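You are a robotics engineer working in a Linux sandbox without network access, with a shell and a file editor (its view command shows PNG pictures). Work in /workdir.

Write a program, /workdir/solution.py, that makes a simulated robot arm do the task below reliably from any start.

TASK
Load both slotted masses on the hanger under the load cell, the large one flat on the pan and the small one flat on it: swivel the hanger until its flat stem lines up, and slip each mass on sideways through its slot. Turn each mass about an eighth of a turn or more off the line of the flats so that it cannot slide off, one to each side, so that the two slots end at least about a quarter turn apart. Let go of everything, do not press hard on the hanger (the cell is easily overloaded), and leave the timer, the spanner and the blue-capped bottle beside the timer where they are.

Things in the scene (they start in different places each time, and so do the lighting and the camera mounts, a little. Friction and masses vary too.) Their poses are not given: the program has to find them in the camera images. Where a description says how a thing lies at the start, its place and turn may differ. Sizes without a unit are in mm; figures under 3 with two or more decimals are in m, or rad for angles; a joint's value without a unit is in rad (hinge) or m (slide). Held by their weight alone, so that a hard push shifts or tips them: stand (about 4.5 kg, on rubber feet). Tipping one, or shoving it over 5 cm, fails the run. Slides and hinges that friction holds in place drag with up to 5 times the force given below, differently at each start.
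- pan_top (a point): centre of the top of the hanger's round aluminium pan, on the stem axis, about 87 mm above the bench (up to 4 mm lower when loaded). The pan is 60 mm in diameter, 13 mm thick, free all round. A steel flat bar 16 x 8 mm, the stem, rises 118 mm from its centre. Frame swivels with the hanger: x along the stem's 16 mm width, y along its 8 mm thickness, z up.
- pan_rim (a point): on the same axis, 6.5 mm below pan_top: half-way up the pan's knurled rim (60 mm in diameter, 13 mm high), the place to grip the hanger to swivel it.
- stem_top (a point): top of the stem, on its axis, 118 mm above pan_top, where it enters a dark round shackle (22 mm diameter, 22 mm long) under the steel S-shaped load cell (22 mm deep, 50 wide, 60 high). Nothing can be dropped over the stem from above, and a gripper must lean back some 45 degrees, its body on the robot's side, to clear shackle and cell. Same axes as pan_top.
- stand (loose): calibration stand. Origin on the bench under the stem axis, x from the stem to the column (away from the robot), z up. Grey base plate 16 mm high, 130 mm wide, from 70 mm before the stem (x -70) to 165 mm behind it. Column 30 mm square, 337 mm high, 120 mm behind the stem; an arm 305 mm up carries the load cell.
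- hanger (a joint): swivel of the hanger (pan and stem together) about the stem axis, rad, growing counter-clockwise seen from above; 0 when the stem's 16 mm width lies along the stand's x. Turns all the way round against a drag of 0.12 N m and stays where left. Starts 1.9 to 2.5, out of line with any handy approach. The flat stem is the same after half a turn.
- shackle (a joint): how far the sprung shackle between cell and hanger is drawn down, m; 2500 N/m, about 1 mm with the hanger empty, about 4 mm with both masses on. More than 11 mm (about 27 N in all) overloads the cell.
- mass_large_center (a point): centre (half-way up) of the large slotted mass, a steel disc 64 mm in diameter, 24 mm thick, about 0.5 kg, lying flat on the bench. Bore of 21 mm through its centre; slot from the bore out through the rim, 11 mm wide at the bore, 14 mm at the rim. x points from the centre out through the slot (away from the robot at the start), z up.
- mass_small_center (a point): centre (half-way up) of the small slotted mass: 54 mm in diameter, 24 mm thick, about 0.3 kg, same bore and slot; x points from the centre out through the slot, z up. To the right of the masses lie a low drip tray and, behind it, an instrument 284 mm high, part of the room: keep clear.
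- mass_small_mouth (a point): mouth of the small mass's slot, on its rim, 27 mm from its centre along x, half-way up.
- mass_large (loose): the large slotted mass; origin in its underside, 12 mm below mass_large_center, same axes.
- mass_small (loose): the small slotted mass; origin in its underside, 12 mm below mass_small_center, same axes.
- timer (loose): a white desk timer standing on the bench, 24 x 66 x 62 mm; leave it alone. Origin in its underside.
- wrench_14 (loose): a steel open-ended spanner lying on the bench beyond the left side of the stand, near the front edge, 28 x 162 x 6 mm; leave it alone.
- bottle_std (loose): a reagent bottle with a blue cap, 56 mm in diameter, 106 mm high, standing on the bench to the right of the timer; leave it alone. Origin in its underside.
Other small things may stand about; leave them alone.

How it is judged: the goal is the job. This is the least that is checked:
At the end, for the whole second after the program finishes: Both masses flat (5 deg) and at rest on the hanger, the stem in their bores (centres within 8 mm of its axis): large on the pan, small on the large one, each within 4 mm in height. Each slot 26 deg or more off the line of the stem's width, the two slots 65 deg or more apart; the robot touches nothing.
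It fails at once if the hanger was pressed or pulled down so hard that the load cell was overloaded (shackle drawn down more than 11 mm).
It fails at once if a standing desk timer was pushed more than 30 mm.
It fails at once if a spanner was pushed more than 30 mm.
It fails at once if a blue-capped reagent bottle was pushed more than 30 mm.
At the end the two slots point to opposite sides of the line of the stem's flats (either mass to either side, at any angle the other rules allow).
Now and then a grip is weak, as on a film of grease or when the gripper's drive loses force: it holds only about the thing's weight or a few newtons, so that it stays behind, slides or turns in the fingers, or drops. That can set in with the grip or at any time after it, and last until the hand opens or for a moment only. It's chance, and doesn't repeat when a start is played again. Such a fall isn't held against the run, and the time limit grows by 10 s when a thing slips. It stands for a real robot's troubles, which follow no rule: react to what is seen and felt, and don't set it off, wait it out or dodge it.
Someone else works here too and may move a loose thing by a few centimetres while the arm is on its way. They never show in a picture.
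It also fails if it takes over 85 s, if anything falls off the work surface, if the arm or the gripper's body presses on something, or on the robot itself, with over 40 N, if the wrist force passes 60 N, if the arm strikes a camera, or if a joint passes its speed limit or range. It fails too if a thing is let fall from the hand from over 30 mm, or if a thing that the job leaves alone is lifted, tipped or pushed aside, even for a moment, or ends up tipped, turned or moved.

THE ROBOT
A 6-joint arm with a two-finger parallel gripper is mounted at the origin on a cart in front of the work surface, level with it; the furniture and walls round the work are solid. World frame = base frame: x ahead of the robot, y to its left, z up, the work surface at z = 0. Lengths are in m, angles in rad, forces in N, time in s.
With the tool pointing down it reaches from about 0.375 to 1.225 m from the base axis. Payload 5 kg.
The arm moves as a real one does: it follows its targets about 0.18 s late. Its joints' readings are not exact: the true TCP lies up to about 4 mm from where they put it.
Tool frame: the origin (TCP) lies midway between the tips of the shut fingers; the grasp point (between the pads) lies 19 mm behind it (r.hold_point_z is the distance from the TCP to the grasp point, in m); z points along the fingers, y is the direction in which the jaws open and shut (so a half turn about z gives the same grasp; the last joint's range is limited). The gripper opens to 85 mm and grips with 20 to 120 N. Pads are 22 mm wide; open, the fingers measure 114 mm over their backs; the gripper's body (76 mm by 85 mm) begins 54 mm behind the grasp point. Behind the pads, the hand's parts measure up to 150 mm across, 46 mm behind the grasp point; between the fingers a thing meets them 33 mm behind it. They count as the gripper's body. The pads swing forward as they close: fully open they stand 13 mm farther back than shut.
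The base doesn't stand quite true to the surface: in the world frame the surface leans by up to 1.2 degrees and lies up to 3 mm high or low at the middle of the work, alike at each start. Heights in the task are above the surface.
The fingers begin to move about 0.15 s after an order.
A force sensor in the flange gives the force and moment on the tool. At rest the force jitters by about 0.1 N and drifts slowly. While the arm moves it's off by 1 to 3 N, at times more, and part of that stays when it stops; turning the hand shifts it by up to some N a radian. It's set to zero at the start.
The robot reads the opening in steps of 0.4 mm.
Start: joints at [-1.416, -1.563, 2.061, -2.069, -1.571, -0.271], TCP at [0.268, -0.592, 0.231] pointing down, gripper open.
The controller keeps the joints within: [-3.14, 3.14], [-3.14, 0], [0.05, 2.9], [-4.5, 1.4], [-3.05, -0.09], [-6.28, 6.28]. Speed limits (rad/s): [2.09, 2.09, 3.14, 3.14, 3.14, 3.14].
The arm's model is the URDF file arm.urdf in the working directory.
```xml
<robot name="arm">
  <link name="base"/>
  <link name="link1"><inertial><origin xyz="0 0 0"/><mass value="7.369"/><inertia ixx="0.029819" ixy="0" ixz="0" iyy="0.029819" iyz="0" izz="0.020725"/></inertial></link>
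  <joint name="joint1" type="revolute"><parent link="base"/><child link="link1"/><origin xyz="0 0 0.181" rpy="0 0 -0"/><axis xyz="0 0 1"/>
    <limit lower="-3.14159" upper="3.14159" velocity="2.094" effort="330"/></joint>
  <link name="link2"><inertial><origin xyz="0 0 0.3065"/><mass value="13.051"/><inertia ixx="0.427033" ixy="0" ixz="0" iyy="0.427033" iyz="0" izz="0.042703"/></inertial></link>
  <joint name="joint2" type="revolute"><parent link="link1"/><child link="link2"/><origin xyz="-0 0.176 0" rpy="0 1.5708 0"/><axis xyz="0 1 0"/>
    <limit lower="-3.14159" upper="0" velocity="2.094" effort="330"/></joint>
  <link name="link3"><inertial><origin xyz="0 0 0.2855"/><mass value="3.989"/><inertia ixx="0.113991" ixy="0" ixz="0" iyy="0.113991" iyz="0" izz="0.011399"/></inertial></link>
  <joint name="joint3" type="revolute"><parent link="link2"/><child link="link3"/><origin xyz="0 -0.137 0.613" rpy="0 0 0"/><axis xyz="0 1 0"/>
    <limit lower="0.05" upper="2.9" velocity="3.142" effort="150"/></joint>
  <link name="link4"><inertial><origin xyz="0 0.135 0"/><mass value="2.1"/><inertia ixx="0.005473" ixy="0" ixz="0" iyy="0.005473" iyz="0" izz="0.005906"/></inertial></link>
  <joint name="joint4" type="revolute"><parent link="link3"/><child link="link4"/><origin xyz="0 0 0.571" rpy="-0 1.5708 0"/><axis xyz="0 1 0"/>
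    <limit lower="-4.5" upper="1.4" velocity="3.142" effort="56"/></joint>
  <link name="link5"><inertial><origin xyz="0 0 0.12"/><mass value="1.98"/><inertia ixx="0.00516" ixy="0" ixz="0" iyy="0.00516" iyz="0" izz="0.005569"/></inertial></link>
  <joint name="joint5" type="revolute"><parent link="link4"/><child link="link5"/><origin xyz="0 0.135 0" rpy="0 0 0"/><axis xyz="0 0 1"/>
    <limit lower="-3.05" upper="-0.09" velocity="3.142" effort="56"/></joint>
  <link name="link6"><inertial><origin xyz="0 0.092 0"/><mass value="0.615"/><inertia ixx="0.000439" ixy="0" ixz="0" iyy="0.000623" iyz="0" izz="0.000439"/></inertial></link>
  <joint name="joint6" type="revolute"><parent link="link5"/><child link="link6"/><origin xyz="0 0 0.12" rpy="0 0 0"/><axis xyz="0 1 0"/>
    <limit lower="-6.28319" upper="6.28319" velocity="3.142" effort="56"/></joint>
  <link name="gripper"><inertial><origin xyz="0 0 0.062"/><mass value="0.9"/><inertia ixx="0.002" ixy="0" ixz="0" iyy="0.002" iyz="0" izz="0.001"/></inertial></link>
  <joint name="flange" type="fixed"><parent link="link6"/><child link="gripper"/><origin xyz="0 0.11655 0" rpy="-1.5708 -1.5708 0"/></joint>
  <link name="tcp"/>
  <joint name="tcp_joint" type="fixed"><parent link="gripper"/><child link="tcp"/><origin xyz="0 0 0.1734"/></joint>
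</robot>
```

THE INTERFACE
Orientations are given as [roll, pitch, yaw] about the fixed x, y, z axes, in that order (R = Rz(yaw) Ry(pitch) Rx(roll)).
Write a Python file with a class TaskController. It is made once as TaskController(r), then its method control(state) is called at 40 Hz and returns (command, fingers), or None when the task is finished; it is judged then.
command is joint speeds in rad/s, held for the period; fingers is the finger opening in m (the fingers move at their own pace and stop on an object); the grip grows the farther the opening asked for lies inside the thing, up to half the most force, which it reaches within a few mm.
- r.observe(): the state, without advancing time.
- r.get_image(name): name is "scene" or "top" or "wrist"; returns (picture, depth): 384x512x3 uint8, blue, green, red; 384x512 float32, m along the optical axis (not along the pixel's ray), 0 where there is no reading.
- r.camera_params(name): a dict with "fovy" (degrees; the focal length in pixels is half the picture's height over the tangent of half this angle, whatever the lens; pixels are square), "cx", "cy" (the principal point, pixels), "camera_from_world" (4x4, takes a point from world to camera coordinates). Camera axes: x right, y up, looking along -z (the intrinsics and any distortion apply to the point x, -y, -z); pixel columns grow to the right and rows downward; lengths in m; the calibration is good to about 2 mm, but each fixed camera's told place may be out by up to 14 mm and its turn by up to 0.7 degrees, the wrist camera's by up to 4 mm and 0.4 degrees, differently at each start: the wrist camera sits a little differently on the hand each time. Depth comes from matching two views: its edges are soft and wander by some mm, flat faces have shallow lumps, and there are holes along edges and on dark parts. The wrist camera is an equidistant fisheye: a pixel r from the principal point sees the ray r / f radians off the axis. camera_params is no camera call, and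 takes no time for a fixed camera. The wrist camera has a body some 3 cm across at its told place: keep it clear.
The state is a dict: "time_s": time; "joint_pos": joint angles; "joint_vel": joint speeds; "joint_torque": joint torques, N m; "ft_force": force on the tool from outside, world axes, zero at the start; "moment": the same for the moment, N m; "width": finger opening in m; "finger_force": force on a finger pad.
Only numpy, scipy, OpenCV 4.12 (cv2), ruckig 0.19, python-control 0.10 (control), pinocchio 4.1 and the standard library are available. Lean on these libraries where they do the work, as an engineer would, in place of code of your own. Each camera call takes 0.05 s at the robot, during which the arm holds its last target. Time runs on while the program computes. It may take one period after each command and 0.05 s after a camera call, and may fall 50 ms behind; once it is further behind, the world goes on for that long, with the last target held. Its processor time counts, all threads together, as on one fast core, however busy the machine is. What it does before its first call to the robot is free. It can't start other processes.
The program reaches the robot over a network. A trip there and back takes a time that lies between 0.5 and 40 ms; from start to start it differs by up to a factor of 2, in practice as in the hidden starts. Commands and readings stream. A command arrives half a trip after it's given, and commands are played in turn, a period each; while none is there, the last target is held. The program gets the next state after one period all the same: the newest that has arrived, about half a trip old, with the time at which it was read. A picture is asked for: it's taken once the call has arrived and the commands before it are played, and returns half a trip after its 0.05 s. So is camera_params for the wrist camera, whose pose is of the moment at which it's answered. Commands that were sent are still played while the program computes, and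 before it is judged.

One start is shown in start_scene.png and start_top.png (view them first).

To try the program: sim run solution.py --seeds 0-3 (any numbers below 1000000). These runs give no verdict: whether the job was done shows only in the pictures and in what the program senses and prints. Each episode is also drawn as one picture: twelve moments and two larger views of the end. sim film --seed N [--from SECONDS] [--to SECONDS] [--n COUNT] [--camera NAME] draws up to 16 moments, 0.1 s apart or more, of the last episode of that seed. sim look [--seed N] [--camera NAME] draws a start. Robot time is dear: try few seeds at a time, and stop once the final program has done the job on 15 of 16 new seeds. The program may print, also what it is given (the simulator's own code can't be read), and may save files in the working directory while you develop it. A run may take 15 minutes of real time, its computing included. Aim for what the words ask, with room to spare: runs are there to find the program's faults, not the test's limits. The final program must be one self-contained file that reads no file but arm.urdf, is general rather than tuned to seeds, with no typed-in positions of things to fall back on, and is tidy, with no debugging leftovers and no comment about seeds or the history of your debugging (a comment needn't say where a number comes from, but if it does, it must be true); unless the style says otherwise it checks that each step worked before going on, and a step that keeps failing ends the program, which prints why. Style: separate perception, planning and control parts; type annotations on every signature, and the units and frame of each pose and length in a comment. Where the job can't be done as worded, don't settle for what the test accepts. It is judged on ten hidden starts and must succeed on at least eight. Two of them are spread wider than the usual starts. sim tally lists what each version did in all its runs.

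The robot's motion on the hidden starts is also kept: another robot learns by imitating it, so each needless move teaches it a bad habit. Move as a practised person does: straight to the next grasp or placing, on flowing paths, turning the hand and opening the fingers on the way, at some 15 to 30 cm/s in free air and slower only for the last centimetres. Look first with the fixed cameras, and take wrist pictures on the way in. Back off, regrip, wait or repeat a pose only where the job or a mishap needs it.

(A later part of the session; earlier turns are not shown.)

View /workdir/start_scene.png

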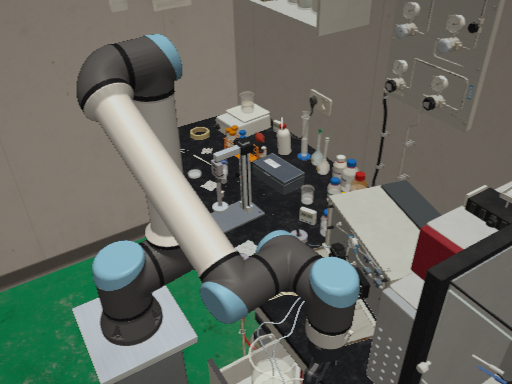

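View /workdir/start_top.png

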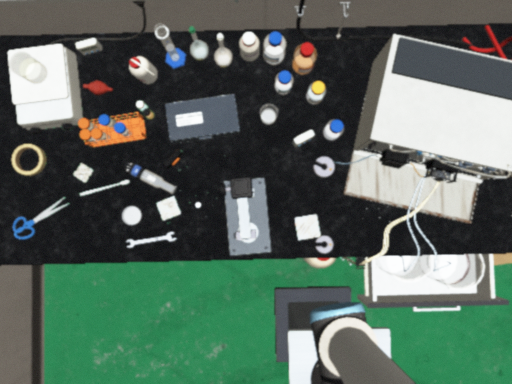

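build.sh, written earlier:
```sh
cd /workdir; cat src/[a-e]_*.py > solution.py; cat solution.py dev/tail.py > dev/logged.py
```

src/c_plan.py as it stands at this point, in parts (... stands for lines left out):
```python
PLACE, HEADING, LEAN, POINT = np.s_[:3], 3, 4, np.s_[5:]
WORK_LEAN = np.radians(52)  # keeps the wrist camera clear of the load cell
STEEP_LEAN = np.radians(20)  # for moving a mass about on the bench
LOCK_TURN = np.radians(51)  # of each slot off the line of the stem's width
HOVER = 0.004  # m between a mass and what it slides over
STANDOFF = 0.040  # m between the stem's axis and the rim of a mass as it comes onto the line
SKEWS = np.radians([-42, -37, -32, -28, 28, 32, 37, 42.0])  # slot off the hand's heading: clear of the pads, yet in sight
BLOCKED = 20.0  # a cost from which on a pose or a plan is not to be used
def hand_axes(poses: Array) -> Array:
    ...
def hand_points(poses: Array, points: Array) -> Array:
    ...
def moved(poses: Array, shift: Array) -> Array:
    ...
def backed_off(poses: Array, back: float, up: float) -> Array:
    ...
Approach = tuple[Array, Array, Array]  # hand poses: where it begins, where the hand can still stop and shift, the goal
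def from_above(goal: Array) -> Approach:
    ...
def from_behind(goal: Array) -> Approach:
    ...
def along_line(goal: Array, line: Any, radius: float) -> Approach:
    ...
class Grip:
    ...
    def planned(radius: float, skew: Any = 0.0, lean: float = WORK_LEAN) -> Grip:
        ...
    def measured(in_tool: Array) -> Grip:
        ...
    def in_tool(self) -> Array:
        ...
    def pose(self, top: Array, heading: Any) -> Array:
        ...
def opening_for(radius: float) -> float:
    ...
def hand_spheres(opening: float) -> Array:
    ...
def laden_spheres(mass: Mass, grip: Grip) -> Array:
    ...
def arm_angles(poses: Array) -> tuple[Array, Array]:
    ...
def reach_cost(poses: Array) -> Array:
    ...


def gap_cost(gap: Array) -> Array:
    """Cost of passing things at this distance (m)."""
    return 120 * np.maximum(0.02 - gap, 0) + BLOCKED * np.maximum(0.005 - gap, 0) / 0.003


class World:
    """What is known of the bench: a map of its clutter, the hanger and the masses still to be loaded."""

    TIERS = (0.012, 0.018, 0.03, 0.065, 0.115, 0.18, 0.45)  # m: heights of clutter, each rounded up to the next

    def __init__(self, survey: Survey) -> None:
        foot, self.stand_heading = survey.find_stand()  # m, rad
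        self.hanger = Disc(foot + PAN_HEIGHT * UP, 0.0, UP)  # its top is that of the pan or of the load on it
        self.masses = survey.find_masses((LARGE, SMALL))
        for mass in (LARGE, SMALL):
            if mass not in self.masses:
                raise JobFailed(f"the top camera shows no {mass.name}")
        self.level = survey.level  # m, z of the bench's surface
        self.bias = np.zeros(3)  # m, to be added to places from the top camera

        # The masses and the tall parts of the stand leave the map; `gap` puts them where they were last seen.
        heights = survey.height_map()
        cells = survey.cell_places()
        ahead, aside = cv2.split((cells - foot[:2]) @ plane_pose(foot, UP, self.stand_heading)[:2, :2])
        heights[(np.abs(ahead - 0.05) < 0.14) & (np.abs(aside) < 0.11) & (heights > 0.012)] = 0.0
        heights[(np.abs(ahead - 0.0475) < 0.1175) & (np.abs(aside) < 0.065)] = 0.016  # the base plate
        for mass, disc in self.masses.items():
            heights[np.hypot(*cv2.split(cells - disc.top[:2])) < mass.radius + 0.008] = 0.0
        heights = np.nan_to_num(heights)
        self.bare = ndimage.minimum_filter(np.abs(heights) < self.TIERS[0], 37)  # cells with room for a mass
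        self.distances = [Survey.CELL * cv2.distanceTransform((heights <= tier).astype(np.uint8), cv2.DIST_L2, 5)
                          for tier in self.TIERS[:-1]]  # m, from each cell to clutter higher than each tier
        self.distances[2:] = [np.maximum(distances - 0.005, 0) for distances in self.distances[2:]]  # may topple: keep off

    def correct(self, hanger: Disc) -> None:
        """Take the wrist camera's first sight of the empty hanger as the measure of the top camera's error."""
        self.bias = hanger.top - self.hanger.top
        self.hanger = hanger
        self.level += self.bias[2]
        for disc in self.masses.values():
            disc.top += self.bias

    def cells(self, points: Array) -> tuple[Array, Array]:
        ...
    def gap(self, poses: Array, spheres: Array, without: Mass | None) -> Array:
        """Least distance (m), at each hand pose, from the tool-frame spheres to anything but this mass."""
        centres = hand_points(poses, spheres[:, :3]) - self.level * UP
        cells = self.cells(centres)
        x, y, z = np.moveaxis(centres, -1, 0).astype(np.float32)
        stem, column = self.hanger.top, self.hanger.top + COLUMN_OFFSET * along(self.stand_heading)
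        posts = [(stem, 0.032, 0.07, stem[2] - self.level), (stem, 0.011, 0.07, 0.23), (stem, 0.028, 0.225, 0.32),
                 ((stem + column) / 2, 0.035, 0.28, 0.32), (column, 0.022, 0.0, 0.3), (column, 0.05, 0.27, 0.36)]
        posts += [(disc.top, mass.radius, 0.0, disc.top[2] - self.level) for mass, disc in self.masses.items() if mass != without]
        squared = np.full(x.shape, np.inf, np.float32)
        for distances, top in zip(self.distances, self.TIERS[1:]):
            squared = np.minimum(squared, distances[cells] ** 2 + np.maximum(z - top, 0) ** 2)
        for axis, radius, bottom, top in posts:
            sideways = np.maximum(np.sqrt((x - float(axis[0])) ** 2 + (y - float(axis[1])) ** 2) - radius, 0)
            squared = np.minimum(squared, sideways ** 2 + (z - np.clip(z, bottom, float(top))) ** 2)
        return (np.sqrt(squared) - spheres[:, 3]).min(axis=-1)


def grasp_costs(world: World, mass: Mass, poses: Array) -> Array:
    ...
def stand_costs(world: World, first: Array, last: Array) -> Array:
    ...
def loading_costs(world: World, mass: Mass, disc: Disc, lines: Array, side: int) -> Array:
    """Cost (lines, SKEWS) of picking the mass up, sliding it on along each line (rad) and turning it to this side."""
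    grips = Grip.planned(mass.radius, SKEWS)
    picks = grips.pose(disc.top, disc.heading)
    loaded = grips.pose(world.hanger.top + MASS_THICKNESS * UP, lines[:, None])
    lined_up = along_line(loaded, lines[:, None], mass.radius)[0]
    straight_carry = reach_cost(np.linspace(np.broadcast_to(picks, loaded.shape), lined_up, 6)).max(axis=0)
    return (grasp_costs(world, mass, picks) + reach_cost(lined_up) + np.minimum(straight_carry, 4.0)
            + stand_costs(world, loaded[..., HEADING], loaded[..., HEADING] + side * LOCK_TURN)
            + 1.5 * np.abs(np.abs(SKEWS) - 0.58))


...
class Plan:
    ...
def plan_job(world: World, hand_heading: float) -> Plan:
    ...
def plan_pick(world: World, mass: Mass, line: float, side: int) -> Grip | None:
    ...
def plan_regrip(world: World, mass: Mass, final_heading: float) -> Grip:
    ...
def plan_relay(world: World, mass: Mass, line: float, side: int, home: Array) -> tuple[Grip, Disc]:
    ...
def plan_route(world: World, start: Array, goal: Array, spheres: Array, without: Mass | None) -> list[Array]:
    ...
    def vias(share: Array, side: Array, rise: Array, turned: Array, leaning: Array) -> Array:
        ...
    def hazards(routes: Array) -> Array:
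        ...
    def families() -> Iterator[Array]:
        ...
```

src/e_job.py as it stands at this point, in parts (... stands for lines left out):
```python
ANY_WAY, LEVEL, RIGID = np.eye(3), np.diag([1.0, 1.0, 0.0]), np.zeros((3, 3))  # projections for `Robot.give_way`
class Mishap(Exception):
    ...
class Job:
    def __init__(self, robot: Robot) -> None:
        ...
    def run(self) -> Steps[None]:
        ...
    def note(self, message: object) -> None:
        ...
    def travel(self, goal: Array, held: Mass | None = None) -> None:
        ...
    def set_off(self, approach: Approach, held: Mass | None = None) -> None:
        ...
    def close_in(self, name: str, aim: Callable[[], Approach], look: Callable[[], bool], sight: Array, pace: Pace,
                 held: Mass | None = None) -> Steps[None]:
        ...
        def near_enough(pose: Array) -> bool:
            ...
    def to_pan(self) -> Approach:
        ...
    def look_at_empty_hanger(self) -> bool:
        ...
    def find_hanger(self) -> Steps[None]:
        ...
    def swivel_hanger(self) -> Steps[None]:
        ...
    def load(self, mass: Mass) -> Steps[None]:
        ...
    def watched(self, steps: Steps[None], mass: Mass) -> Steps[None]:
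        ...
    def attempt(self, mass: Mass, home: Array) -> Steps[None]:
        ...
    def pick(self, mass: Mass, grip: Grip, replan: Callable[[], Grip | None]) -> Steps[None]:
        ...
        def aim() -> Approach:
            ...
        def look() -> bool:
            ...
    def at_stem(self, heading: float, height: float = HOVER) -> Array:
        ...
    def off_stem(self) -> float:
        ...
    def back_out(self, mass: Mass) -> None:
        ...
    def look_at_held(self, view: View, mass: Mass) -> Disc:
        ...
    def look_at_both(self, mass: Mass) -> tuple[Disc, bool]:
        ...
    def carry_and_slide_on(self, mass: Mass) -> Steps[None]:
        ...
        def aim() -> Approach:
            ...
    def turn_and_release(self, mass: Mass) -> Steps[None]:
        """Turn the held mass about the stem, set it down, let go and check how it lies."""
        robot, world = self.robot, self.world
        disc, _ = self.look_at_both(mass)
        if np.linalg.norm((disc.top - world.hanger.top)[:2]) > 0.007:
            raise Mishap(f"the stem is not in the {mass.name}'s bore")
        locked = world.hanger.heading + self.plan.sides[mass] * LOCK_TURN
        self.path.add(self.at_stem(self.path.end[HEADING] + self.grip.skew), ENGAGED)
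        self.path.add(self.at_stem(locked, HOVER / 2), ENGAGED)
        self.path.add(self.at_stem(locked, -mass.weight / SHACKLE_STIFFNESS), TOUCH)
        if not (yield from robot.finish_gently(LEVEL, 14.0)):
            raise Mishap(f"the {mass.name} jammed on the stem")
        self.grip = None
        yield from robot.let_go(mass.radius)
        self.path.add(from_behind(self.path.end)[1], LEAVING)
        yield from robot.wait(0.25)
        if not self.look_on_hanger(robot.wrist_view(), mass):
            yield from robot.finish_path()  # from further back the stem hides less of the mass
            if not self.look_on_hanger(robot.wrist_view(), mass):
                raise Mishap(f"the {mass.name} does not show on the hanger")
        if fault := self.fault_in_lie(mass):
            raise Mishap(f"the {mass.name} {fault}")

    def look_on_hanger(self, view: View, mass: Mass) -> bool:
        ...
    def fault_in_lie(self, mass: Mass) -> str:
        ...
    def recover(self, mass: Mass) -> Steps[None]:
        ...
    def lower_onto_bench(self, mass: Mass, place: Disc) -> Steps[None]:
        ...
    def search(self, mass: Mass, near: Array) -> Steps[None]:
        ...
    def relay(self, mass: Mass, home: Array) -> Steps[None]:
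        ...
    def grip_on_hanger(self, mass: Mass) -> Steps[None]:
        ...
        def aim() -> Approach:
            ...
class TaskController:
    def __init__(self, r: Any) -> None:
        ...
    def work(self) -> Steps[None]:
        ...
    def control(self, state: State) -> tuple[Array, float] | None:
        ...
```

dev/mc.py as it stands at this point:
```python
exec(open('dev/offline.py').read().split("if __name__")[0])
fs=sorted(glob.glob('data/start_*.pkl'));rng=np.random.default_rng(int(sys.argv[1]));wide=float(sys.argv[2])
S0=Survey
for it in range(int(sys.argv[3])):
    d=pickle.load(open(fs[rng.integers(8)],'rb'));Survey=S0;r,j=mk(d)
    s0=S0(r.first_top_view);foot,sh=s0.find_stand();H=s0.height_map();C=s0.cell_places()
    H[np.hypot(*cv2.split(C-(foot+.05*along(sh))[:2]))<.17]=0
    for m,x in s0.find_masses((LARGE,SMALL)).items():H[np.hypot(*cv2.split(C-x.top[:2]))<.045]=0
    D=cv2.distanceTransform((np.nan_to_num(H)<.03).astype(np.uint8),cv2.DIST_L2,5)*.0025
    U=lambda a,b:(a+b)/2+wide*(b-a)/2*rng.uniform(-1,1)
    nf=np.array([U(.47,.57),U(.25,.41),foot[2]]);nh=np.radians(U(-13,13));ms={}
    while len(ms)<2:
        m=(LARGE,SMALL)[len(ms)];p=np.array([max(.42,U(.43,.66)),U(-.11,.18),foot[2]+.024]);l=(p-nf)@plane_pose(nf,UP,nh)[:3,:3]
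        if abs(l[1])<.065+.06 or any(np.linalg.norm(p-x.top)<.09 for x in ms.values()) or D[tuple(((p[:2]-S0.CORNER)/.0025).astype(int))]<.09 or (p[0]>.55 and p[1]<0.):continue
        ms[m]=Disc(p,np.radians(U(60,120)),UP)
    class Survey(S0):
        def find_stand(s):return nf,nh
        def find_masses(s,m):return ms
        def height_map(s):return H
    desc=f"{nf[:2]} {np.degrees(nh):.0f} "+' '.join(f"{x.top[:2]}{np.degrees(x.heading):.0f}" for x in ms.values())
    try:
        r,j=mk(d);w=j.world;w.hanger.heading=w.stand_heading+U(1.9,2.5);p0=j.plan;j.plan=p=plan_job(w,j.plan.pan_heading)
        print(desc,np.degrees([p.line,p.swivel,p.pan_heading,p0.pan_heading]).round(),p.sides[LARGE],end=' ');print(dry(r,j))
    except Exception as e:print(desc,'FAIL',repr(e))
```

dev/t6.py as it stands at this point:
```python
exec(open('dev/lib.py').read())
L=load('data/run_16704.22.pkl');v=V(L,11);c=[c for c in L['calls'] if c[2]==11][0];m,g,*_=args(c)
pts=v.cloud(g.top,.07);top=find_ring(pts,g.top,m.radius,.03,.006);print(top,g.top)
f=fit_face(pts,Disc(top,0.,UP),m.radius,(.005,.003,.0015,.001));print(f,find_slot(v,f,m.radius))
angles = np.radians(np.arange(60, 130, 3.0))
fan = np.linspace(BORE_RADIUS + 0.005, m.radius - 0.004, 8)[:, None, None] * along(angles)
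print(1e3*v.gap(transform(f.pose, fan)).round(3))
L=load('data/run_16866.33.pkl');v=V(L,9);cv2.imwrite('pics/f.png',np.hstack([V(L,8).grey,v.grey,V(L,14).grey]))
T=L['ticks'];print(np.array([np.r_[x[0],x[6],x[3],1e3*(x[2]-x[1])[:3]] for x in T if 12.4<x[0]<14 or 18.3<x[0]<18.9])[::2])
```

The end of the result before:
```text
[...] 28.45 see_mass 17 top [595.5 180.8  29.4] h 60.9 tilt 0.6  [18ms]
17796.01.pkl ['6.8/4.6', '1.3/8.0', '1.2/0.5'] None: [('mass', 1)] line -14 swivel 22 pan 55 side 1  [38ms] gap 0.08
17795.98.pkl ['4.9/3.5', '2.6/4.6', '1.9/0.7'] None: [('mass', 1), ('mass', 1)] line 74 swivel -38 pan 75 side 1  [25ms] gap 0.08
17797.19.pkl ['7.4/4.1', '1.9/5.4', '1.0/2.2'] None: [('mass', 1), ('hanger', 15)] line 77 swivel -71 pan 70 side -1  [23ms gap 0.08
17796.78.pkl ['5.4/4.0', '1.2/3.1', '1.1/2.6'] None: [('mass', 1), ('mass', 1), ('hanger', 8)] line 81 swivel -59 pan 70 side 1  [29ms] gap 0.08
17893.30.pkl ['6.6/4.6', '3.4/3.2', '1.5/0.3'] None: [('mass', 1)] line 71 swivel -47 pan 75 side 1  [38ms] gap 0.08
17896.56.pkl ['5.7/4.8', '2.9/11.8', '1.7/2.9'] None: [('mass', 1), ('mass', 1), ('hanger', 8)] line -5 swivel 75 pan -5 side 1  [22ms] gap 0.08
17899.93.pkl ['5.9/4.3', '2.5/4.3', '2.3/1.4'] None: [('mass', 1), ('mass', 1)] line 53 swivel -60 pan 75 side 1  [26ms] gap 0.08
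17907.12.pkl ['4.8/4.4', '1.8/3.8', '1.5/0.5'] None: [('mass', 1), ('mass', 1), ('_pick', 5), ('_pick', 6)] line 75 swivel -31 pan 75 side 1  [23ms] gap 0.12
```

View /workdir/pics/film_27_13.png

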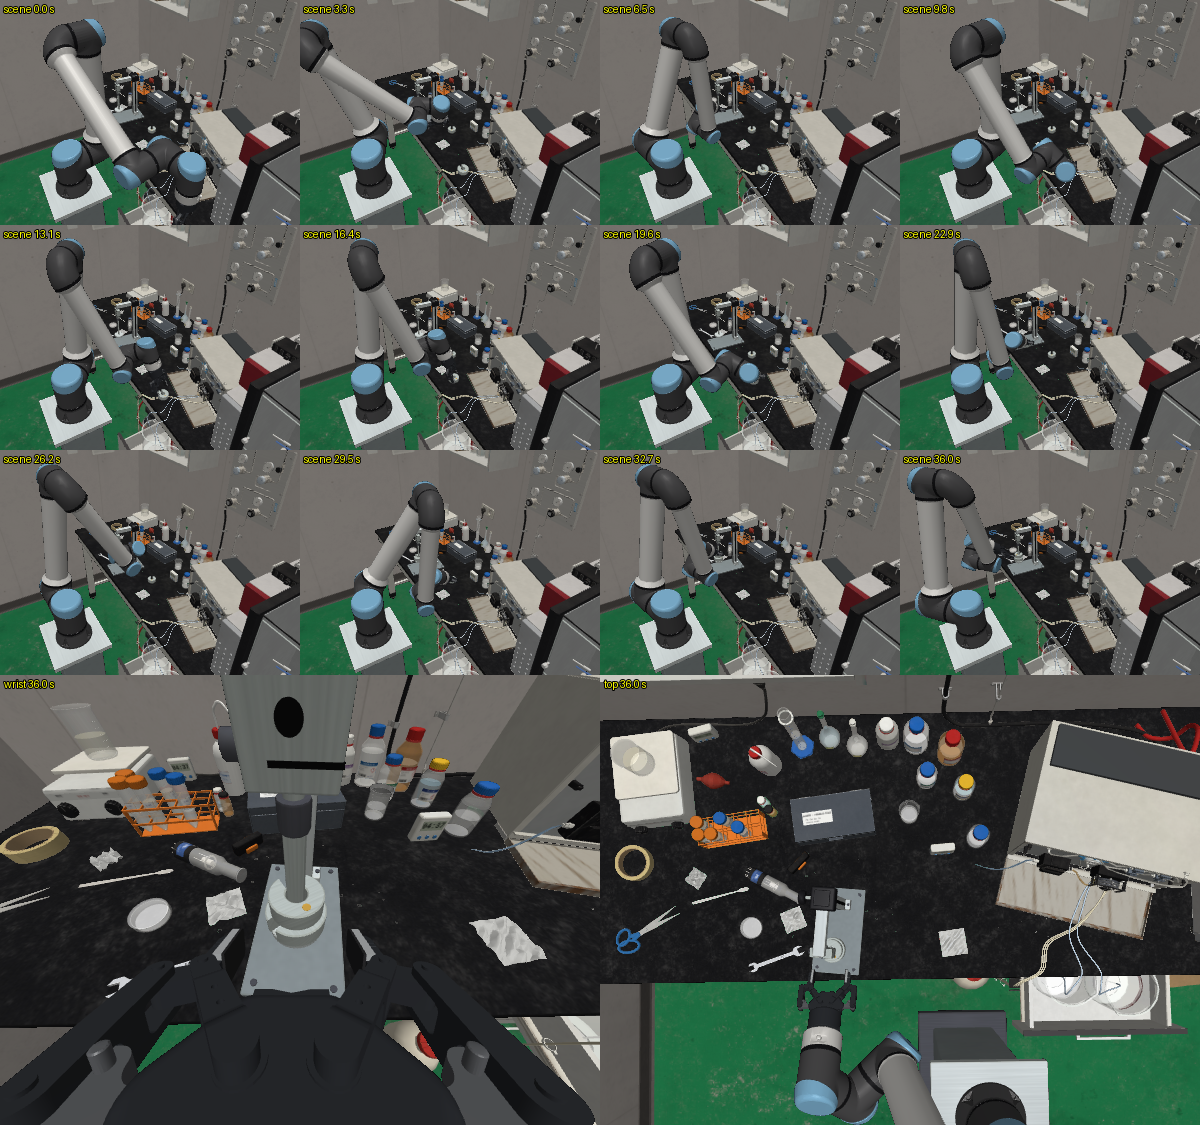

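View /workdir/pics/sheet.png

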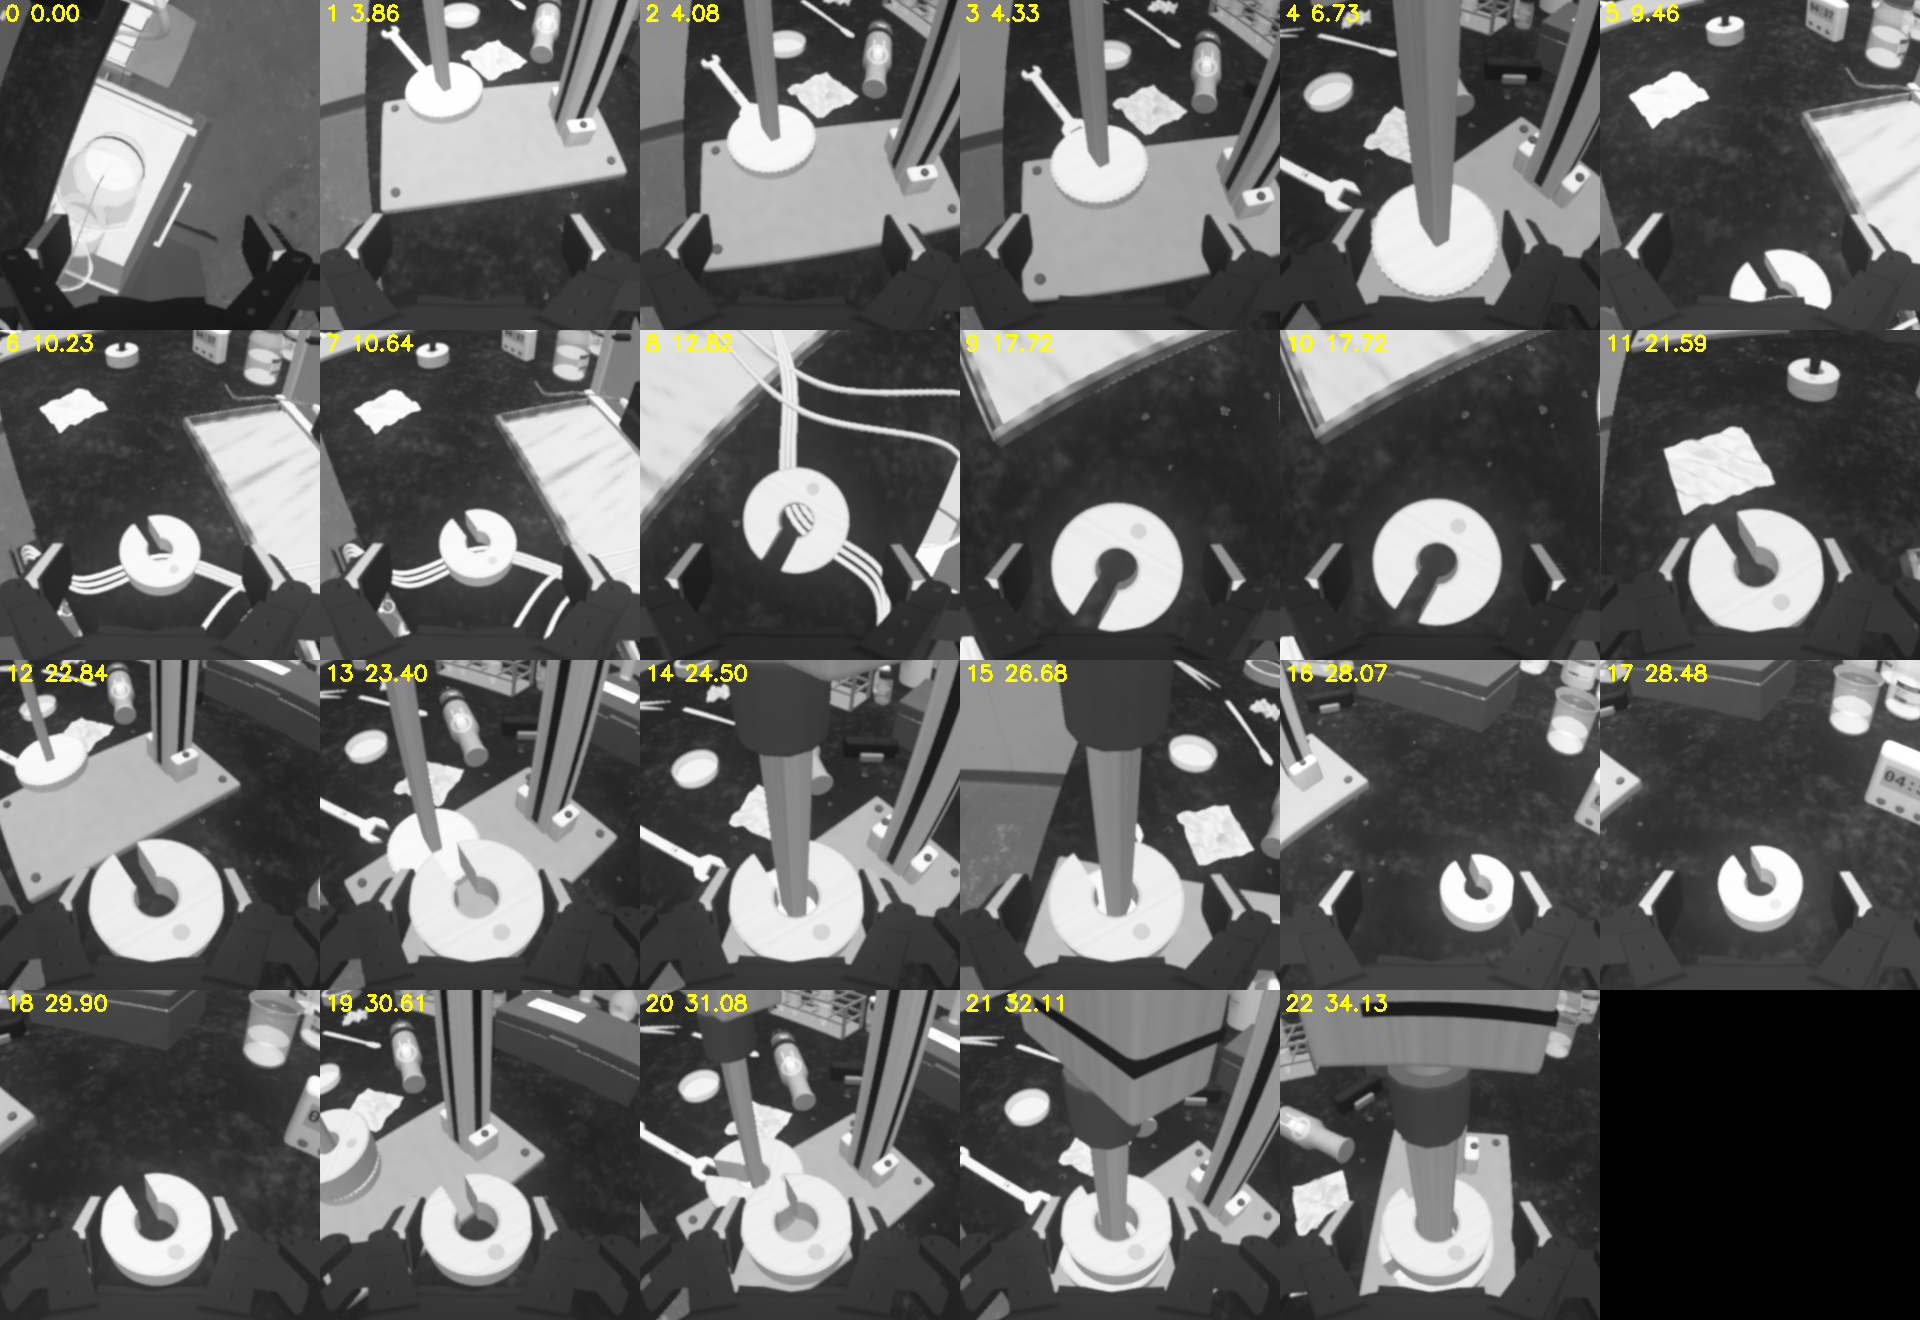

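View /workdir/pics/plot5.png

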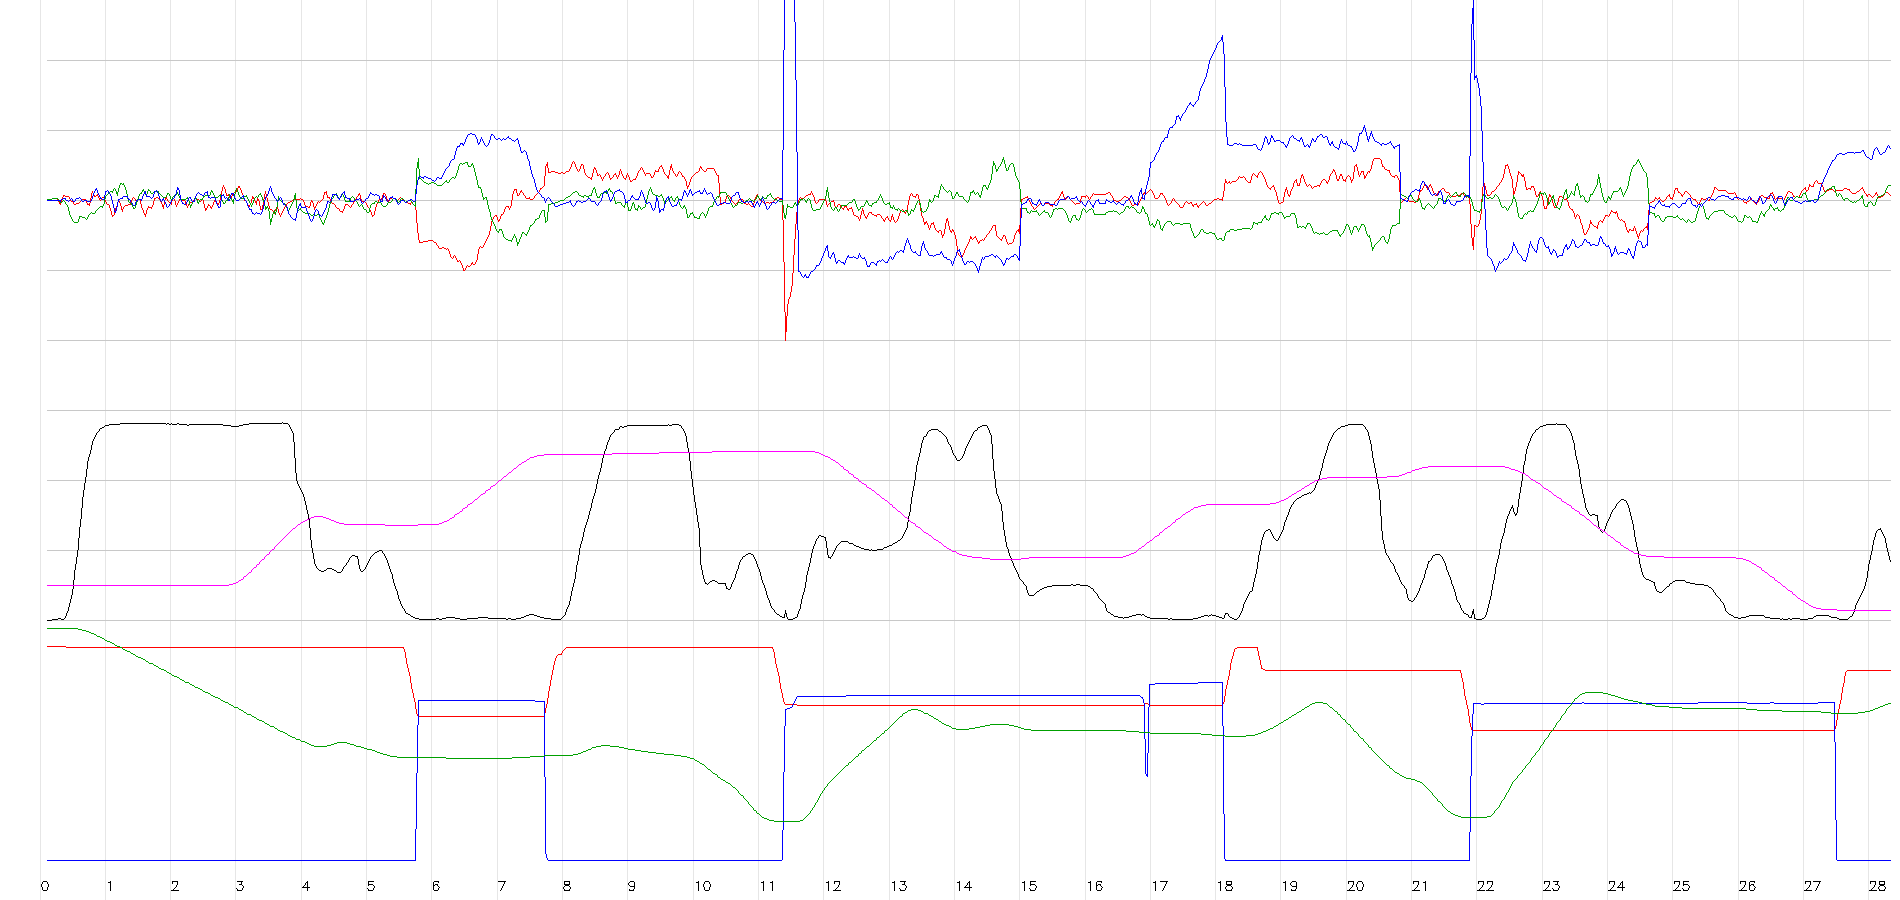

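```bash
cd /workdir; python - <<'E'
s=open('src/c_plan.py').read()
old=s[s.index("        heights = np.nan_to_num(heights)"):s.index("    def correct(")]
s=s.replace(old,'''        known = np.isfinite(heights)
        heights = np.nan_to_num(heights)
        # A wide raised area is the tray, which is too low to stand out cell by cell.
        mean = cv2.blur(np.clip(heights, 0, 0.01), (9, 9)) / np.maximum(cv2.blur(known.astype(np.float32), (9, 9)), 0.1)
        disc_shape = cv2.getStructuringElement(cv2.MORPH_ELLIPSE, (39, 39))
        tray = cv2.morphologyEx((mean > 0.0035).astype(np.uint8), cv2.MORPH_OPEN, disc_shape) > 0
        heights[tray] = np.maximum(heights[tray], 0.015)
        self.bare = ndimage.minimum_filter(np.abs(heights) < self.TIERS[0], 37)  # cells with room for a mass

        # Low, thin things such as tubing are better avoided, but do not bar the way.
        thin = (heights > self.TIERS[0]) & (heights < 0.03) & (ndimage.grey_opening(ndimage.grey_closing(heights, 3), 9) < self.TIERS[0])
        self.to_thin = distances_to(thin)
        self.to_tiers = [distances_to((heights > tier) & ~thin) for tier in self.TIERS[:-1]]
        self.to_tiers[2:] = [np.maximum(distances - 0.005, 0) for distances in self.to_tiers[2:]]  # tall things may topple

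''')
s=s.replace("class World:",'''def distances_to(mask: Array) -> Array:
    """Distance (m) from each cell of the map to the nearest marked one."""
    return Survey.CELL * cv2.distanceTransform((~mask).astype(np.uint8), cv2.DIST_L2, 5)


class World:''')
s=s.replace('''        squared = np.full(x.shape, np.inf, np.float32)
        for distances, top in zip(self.distances, self.TIERS[1:]):''','''        squared = np.maximum(self.to_thin[cells] ** 2 + np.maximum(z - 0.018, 0) ** 2, (spheres[:, 3] + 0.01) ** 2)
        for distances, top in zip(self.to_tiers, self.TIERS[1:]):''')
old=s[s.index("    straight_carry = "):s.index("            + stand_costs(world, loaded")]
s=s.replace(old,'''    carry = np.linspace(np.broadcast_to(picks, loaded.shape), lined_up, 8)
    turning_late = carry.copy()
    turning_late[:6, ..., HEADING] = picks[:, HEADING]
    carrying = np.minimum(reach_cost(carry).max(axis=0), reach_cost(turning_late).max(axis=0) + 0.5)
    return (grasp_costs(world, mass, picks) + reach_cost(lined_up) + np.minimum(carrying, 6.0)
''')
open('src/c_plan.py','w').write(s)
s=open('src/e_job.py').read()
s=s.replace("finish_gently(LEVEL, 14.0)","finish_gently(ANY_WAY, 14.0)")
open('src/e_job.py','w').write(s)
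E
sh dev/build.sh; cat > dev/t9.py <<'E'
exec(open('dev/offline.py').read().split("if __name__")[0])
ims=[]
for f in sorted(glob.glob('data/start_*.pkl')):
    t=time.process_time();r,j=mk(pickle.load(open(f,'rb')));w=j.world;print(time.process_time()-t,end=' ')
    im=np.zeros((280,520,3),np.uint8);im[w.to_thin==0]=(0,255,0)
    for k,d in enumerate(w.to_tiers):im[d==0]=(255-40*k,80,50*k)
    for m,d in w.masses.items():i,k=w.cells(d.top);cv2.circle(im,(int(k),int(i)),int(m.radius/.0025),(255,255,255))
    ims.append(im[::-1,::-1])
cv2.imwrite('pics/f.png',np.vstack([np.hstack(ims[i:i+3]) for i in(0,3)]+[np.hstack(ims[6:]+[0*im])]))
L=load('data/run_17907.12.pkl');v=V(L,6);P=v.cloud(np.array([.6,-.14,0]),.07)
print(np.histogram(P[:,2]*1e3-7,np.arange(-4,24,2)))
E
OMP_NUM_THREADS=1 python dev/t9.py;export OMP_NUM_THREADS=1; python dev/offline.py >/tmp/o0 & python dev/mc.py 1 1 30 > /tmp/o1 & python dev/mc.py 2 1.35 30 > /tmp/o2 & python dev/mc.py 3 1.35 30 >/tmp/o3; wait; cat /tmp/o0; for f in 1 2 3; do echo; cat /tmp/o$f| grep -E 'FAIL|RELAY|2v|err [1-9]|self (-|[0-9]$|1[0-9]$)'; done
```

View /workdir/pics/f.png

```text
0.44660145100000004 0.444192151 0.40759907900000014 0.4116231159999999 0.4114542480000001 0.4092143669999997 0.4128900559999997 0.4069740380000004 (array([   2,  894, 1411,   72, 3969, 5154,  159,  147,  156,  224,  482,   33,    3]), array([-4, -2,  0,  2,  4,  6,  8, 10, 12, 14, 16, 18, 20, 22]))
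[0.552 0.255] -12 [ 68. -29.  70.  80.] 1 pan:0v/6ms pick32:0v/5ms carry:0v/5ms pick28:0v/5ms carry:0v/5ms T 13.9 v 0.56(j4) err 0.0 self 58
[0.552 0.255] -12 [ 68. -63.  80.  80.] 1 pan:0v/6ms pick32:1v/9ms carry:0v/5ms pick28:0v/5ms carry:0v/5ms T 15.0 v 0.56(j4) err 0.0 self 61
[0.528 0.352] 3 [ 83. -29.  75.  75.] 1 pan:1v/16ms pick32:0v/5ms carry:0v/5ms pick32:0v/5ms carry:0v/5ms T 15.5 v 0.56(j4) err 0.0 self 47
[0.528 0.352] 3 [ 83. -63.  75.  75.] 1 pan:1v/15ms pick32:1v/34ms carry:0v/5ms pick32:0v/5ms carry:0v/5ms T 16.5 v 0.56(j4) err 0.0 self 56
[0.537 0.378] -10 [ 70. -29.  70.  70.] 1 pan:1v/12ms pick42:0v/8ms carry:0v/5ms pick32:0v/4ms carry:0v/4ms T 15.8 v 0.56(j4) err 0.0 self 45
[0.537 0.378] -10 [ 70. -63.  70.  70.] 1 pan:1v/13ms pick42:1v/27ms carry:0v/4ms pick32:0v/4ms carry:0v/3ms T 16.7 v 0.56(j4) err 0.0 self 48
[0.488 0.387] 9 [ 69. -49.  80.  80.] 1 pan:1v/16ms pick28:1v/16ms carry:0v/4ms pick-28:0v/4ms carry:0v/4ms T 16.5 v 0.56(j4) err 0.0 self 31
[0.488 0.387] 9 [ 69. -83.  80.  80.] 1 pan:1v/16ms pick28:1v/22ms carry:0v/4ms pick-28:0v/4ms carry:0v/4ms T 17.4 v 0.56(j1) err 0.0 self 32
[0.47  0.366] -10 [-15.  66.   5.  10.] 1 pan:1v/48ms pick28:0v/4ms carry:2v/72ms pick28:1v/40ms carry:1v/27ms T 19.9 v 0.56(j4) err 0.0 self 47
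[0.47  0.366] -10 [15. 62.  5. 10.] 1 pan:1v/49ms pick28:0v/5ms carry:1v/20ms pick32:0v/4ms carry:1v/29ms T 18.4 v 0.56(j4) err 0.0 self 42
[0.496 0.407] -4 [ 56. -49.  75.  75.] -1 pan:1v/32ms pick-28:1v/45ms carry:0v/6ms pick32:0v/18ms carry:0v/5ms T 17.8 v 0.56(j4) err 0.0 self 49
[0.496 0.407] -4 [ 56. -83.  75.  75.] -1 pan:1v/29ms pick-28:1v/67ms carry:0v/4ms pick32:0v/12ms carry:0v/3ms T 18.8 v 0.56(j1) err 0.0 self 47
[0.557 0.382] -6 [ 74. -29.  75.  75.] 1 pan:1v/12ms pick37:0v/4ms carry:0v/3ms pick28:0v/4ms carry:0v/4ms T 16.8 v 0.56(j4) err 0.0 self 51
[0.557 0.382] -6 [ 74. -63.  75.  75.] 1 pan:1v/12ms pick37:0v/4ms carry:0v/4ms pick28:0v/4ms carry:0v/4ms T 18.0 v 0.56(j4) err 0.0 self 32
[0.546 0.269] -4 [ 71. -34.  75.  70.] 1 pan:0v/4ms pick32:0v/3ms carry:0v/3ms pick-28:0v/3ms carry:0v/3ms T 14.2 v 0.55(j4) err 0.0 self 75
[0.546 0.269] -4 [-14.  27.  55.  70.] 1 pan:1v/8ms pick32:0v/3ms carry:1v/29ms pick-32:0v/7ms carry:1v/17ms T 16.9 v 0.56(j6) err 0.0 self 31

[0.474 0.335] -1 [0.444 0.076]111 [0.623 0.038]91 [ 4. 50. 10. 10.] 1 pan:1v/32ms pick32:0v/4ms carry:2v/51ms pick32:1v/44ms carry:1v/35ms T 18.9 v 0.56(j1) err 0.0 self 42
[0.475 0.278] -8 [0.554 0.021]117 [0.584 0.135]116 [ -8.  70. -10.   0.] 1 pan:1v/51ms pick42:0v/4ms carry:2v/74ms pick28:1v/71ms carry:2v/79ms T 19.6 v 0.56(j6) err 0.0 self 47

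[0.473 0.315] 6 [0.521 0.087]128 [ 0.448 -0.025]91 [ -4.  26.  70. 100.] 1 pan:1v/20ms pick42:0v/6ms carry:2v/106ms pick28:1v/78ms carry:2v/74ms T 18.5 v 0.56(j4) err 0.0 self 54
[0.482 0.244] -16 [0.608 0.018]122 [ 0.451 -0.093]64 [-26.  39. -40. -45.] 1 pan:2v/283ms pick37:1v/128ms carry:2v/166ms pick-28:2v/249ms carry:2v/263ms T 23.8 v 0.56(j6) err 0.0 self 35
[0.468 0.226] 12 [0.421 0.016]89 [0.582 0.037]125 [ 87. -63. -10. 110.] -1 [0.468 0.226] 12 [0.421 0.016]89 [0.582 0.037]125 FAIL JobFailed('the hand has no clear way to where it has to go')
[0.454 0.286] -17 [ 0.528 -0.036]53 [ 0.436 -0.079]85 [-27.  53. -50. -40.] -1 pan:2v/421ms pick-37:2v/136ms carry:2v/76ms pick32:2v/211ms carry:2v/157ms T 23.9 v 0.56(j6) err 0.0 self 42
[0.48  0.278] -1 [0.466 0.09 ]79 [0.584 0.11 ]122 [-11.  56. -90. -85.] -1 pan:2v/412ms pick28:1v/59ms carry:2v/97ms pick42:1v/232ms carry:2v/121ms T 22.1 v 0.55(j6) err 0.0 self 20
[0.54  0.428] -12 [0.551 0.105]89 [0.673 0.128]121 [ 68. -28.  65.  70.] 1 pan:1v/16ms pick37:0v/4ms carry:0v/3ms RELAY pick37:0v/4ms carry:0v/5ms T 15.9 v 0.53(j4) err 0.0 self 68
[0.516 0.299] -11 [ 0.537 -0.09 ]114 [0.598 0.126]71 [ -6.  82. -10.   0.] 1 pan:1v/45ms pick42:0v/3ms carry:2v/72ms pick32:1v/31ms carry:1v/18ms T 18.9 v 0.56(j1) err 0.0 self 66
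[0.501 0.241] -12 [0.42  0.083]89 [0.522 0.097]125 [-17.  56.   0.   0.] 1 pan:1v/8ms pick28:0v/3ms carry:2v/89ms pick28:1v/29ms carry:2v/57ms T 19.5 v 0.56(j4) err 0.0 self 43
[0.482 0.227] -6 [0.42  0.044]70 [ 0.526 -0.074]122 [-16.  53. -90. -90.] -1 pan:2v/278ms RELAY pick32:1v/43ms carry:1v/22ms pick42:2v/308ms carry:2v/61ms T 20.5 v 0.55(j6) err 0.0 self 68
[0.515 0.273] -12 [0.427 0.158]105 [ 0.508 -0.007]109 [-2. 59. -5. -5.] 1 pan:1v/23ms pick28:0v/3ms carry:2v/45ms pick32:1v/11ms carry:2v/51ms T 18.6 v 0.56(j1) err 0.0 self 39

[0.5   0.297] -1 [0.42  0.053]124 [0.565 0.13 ]126 [-11.  28.  65.  95.] 1 pan:1v/13ms pick42:0v/6ms carry:2v/100ms pick28:1v/56ms carry:2v/123ms T 19.0 v 0.56(j6) err 0.0 self 67
[0.583 0.222] -6 [0.56  0.059]103 [ 0.539 -0.15 ]93 [ 69. -68.  75.  75.] 1 pan:0v/4ms pick42:0v/4ms carry:0v/3ms RELAY pick32:0v/3ms carry:0v/3ms T 16.1 v 0.56(j4) err 0.0 self 58
[0.455 0.365] -6 [ 0.432 -0.106]114 [0.509 0.039]117 [14. 62. 10. 10.] 1 pan:1v/56ms pick37:0v/5ms carry:2v/55ms pick32:1v/17ms carry:1v/64ms T 20.6 v 0.56(j6) err 0.0 self 48
[0.496 0.249] -9 [ 0.482 -0.026]115 [ 0.427 -0.127]114 [-14.  71. -10.   0.] 1 pan:1v/44ms pick42:0v/5ms carry:2v/79ms pick28:1v/95ms carry:2v/76ms T 20.6 v 0.56(j6) err 0.0 self 43
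```

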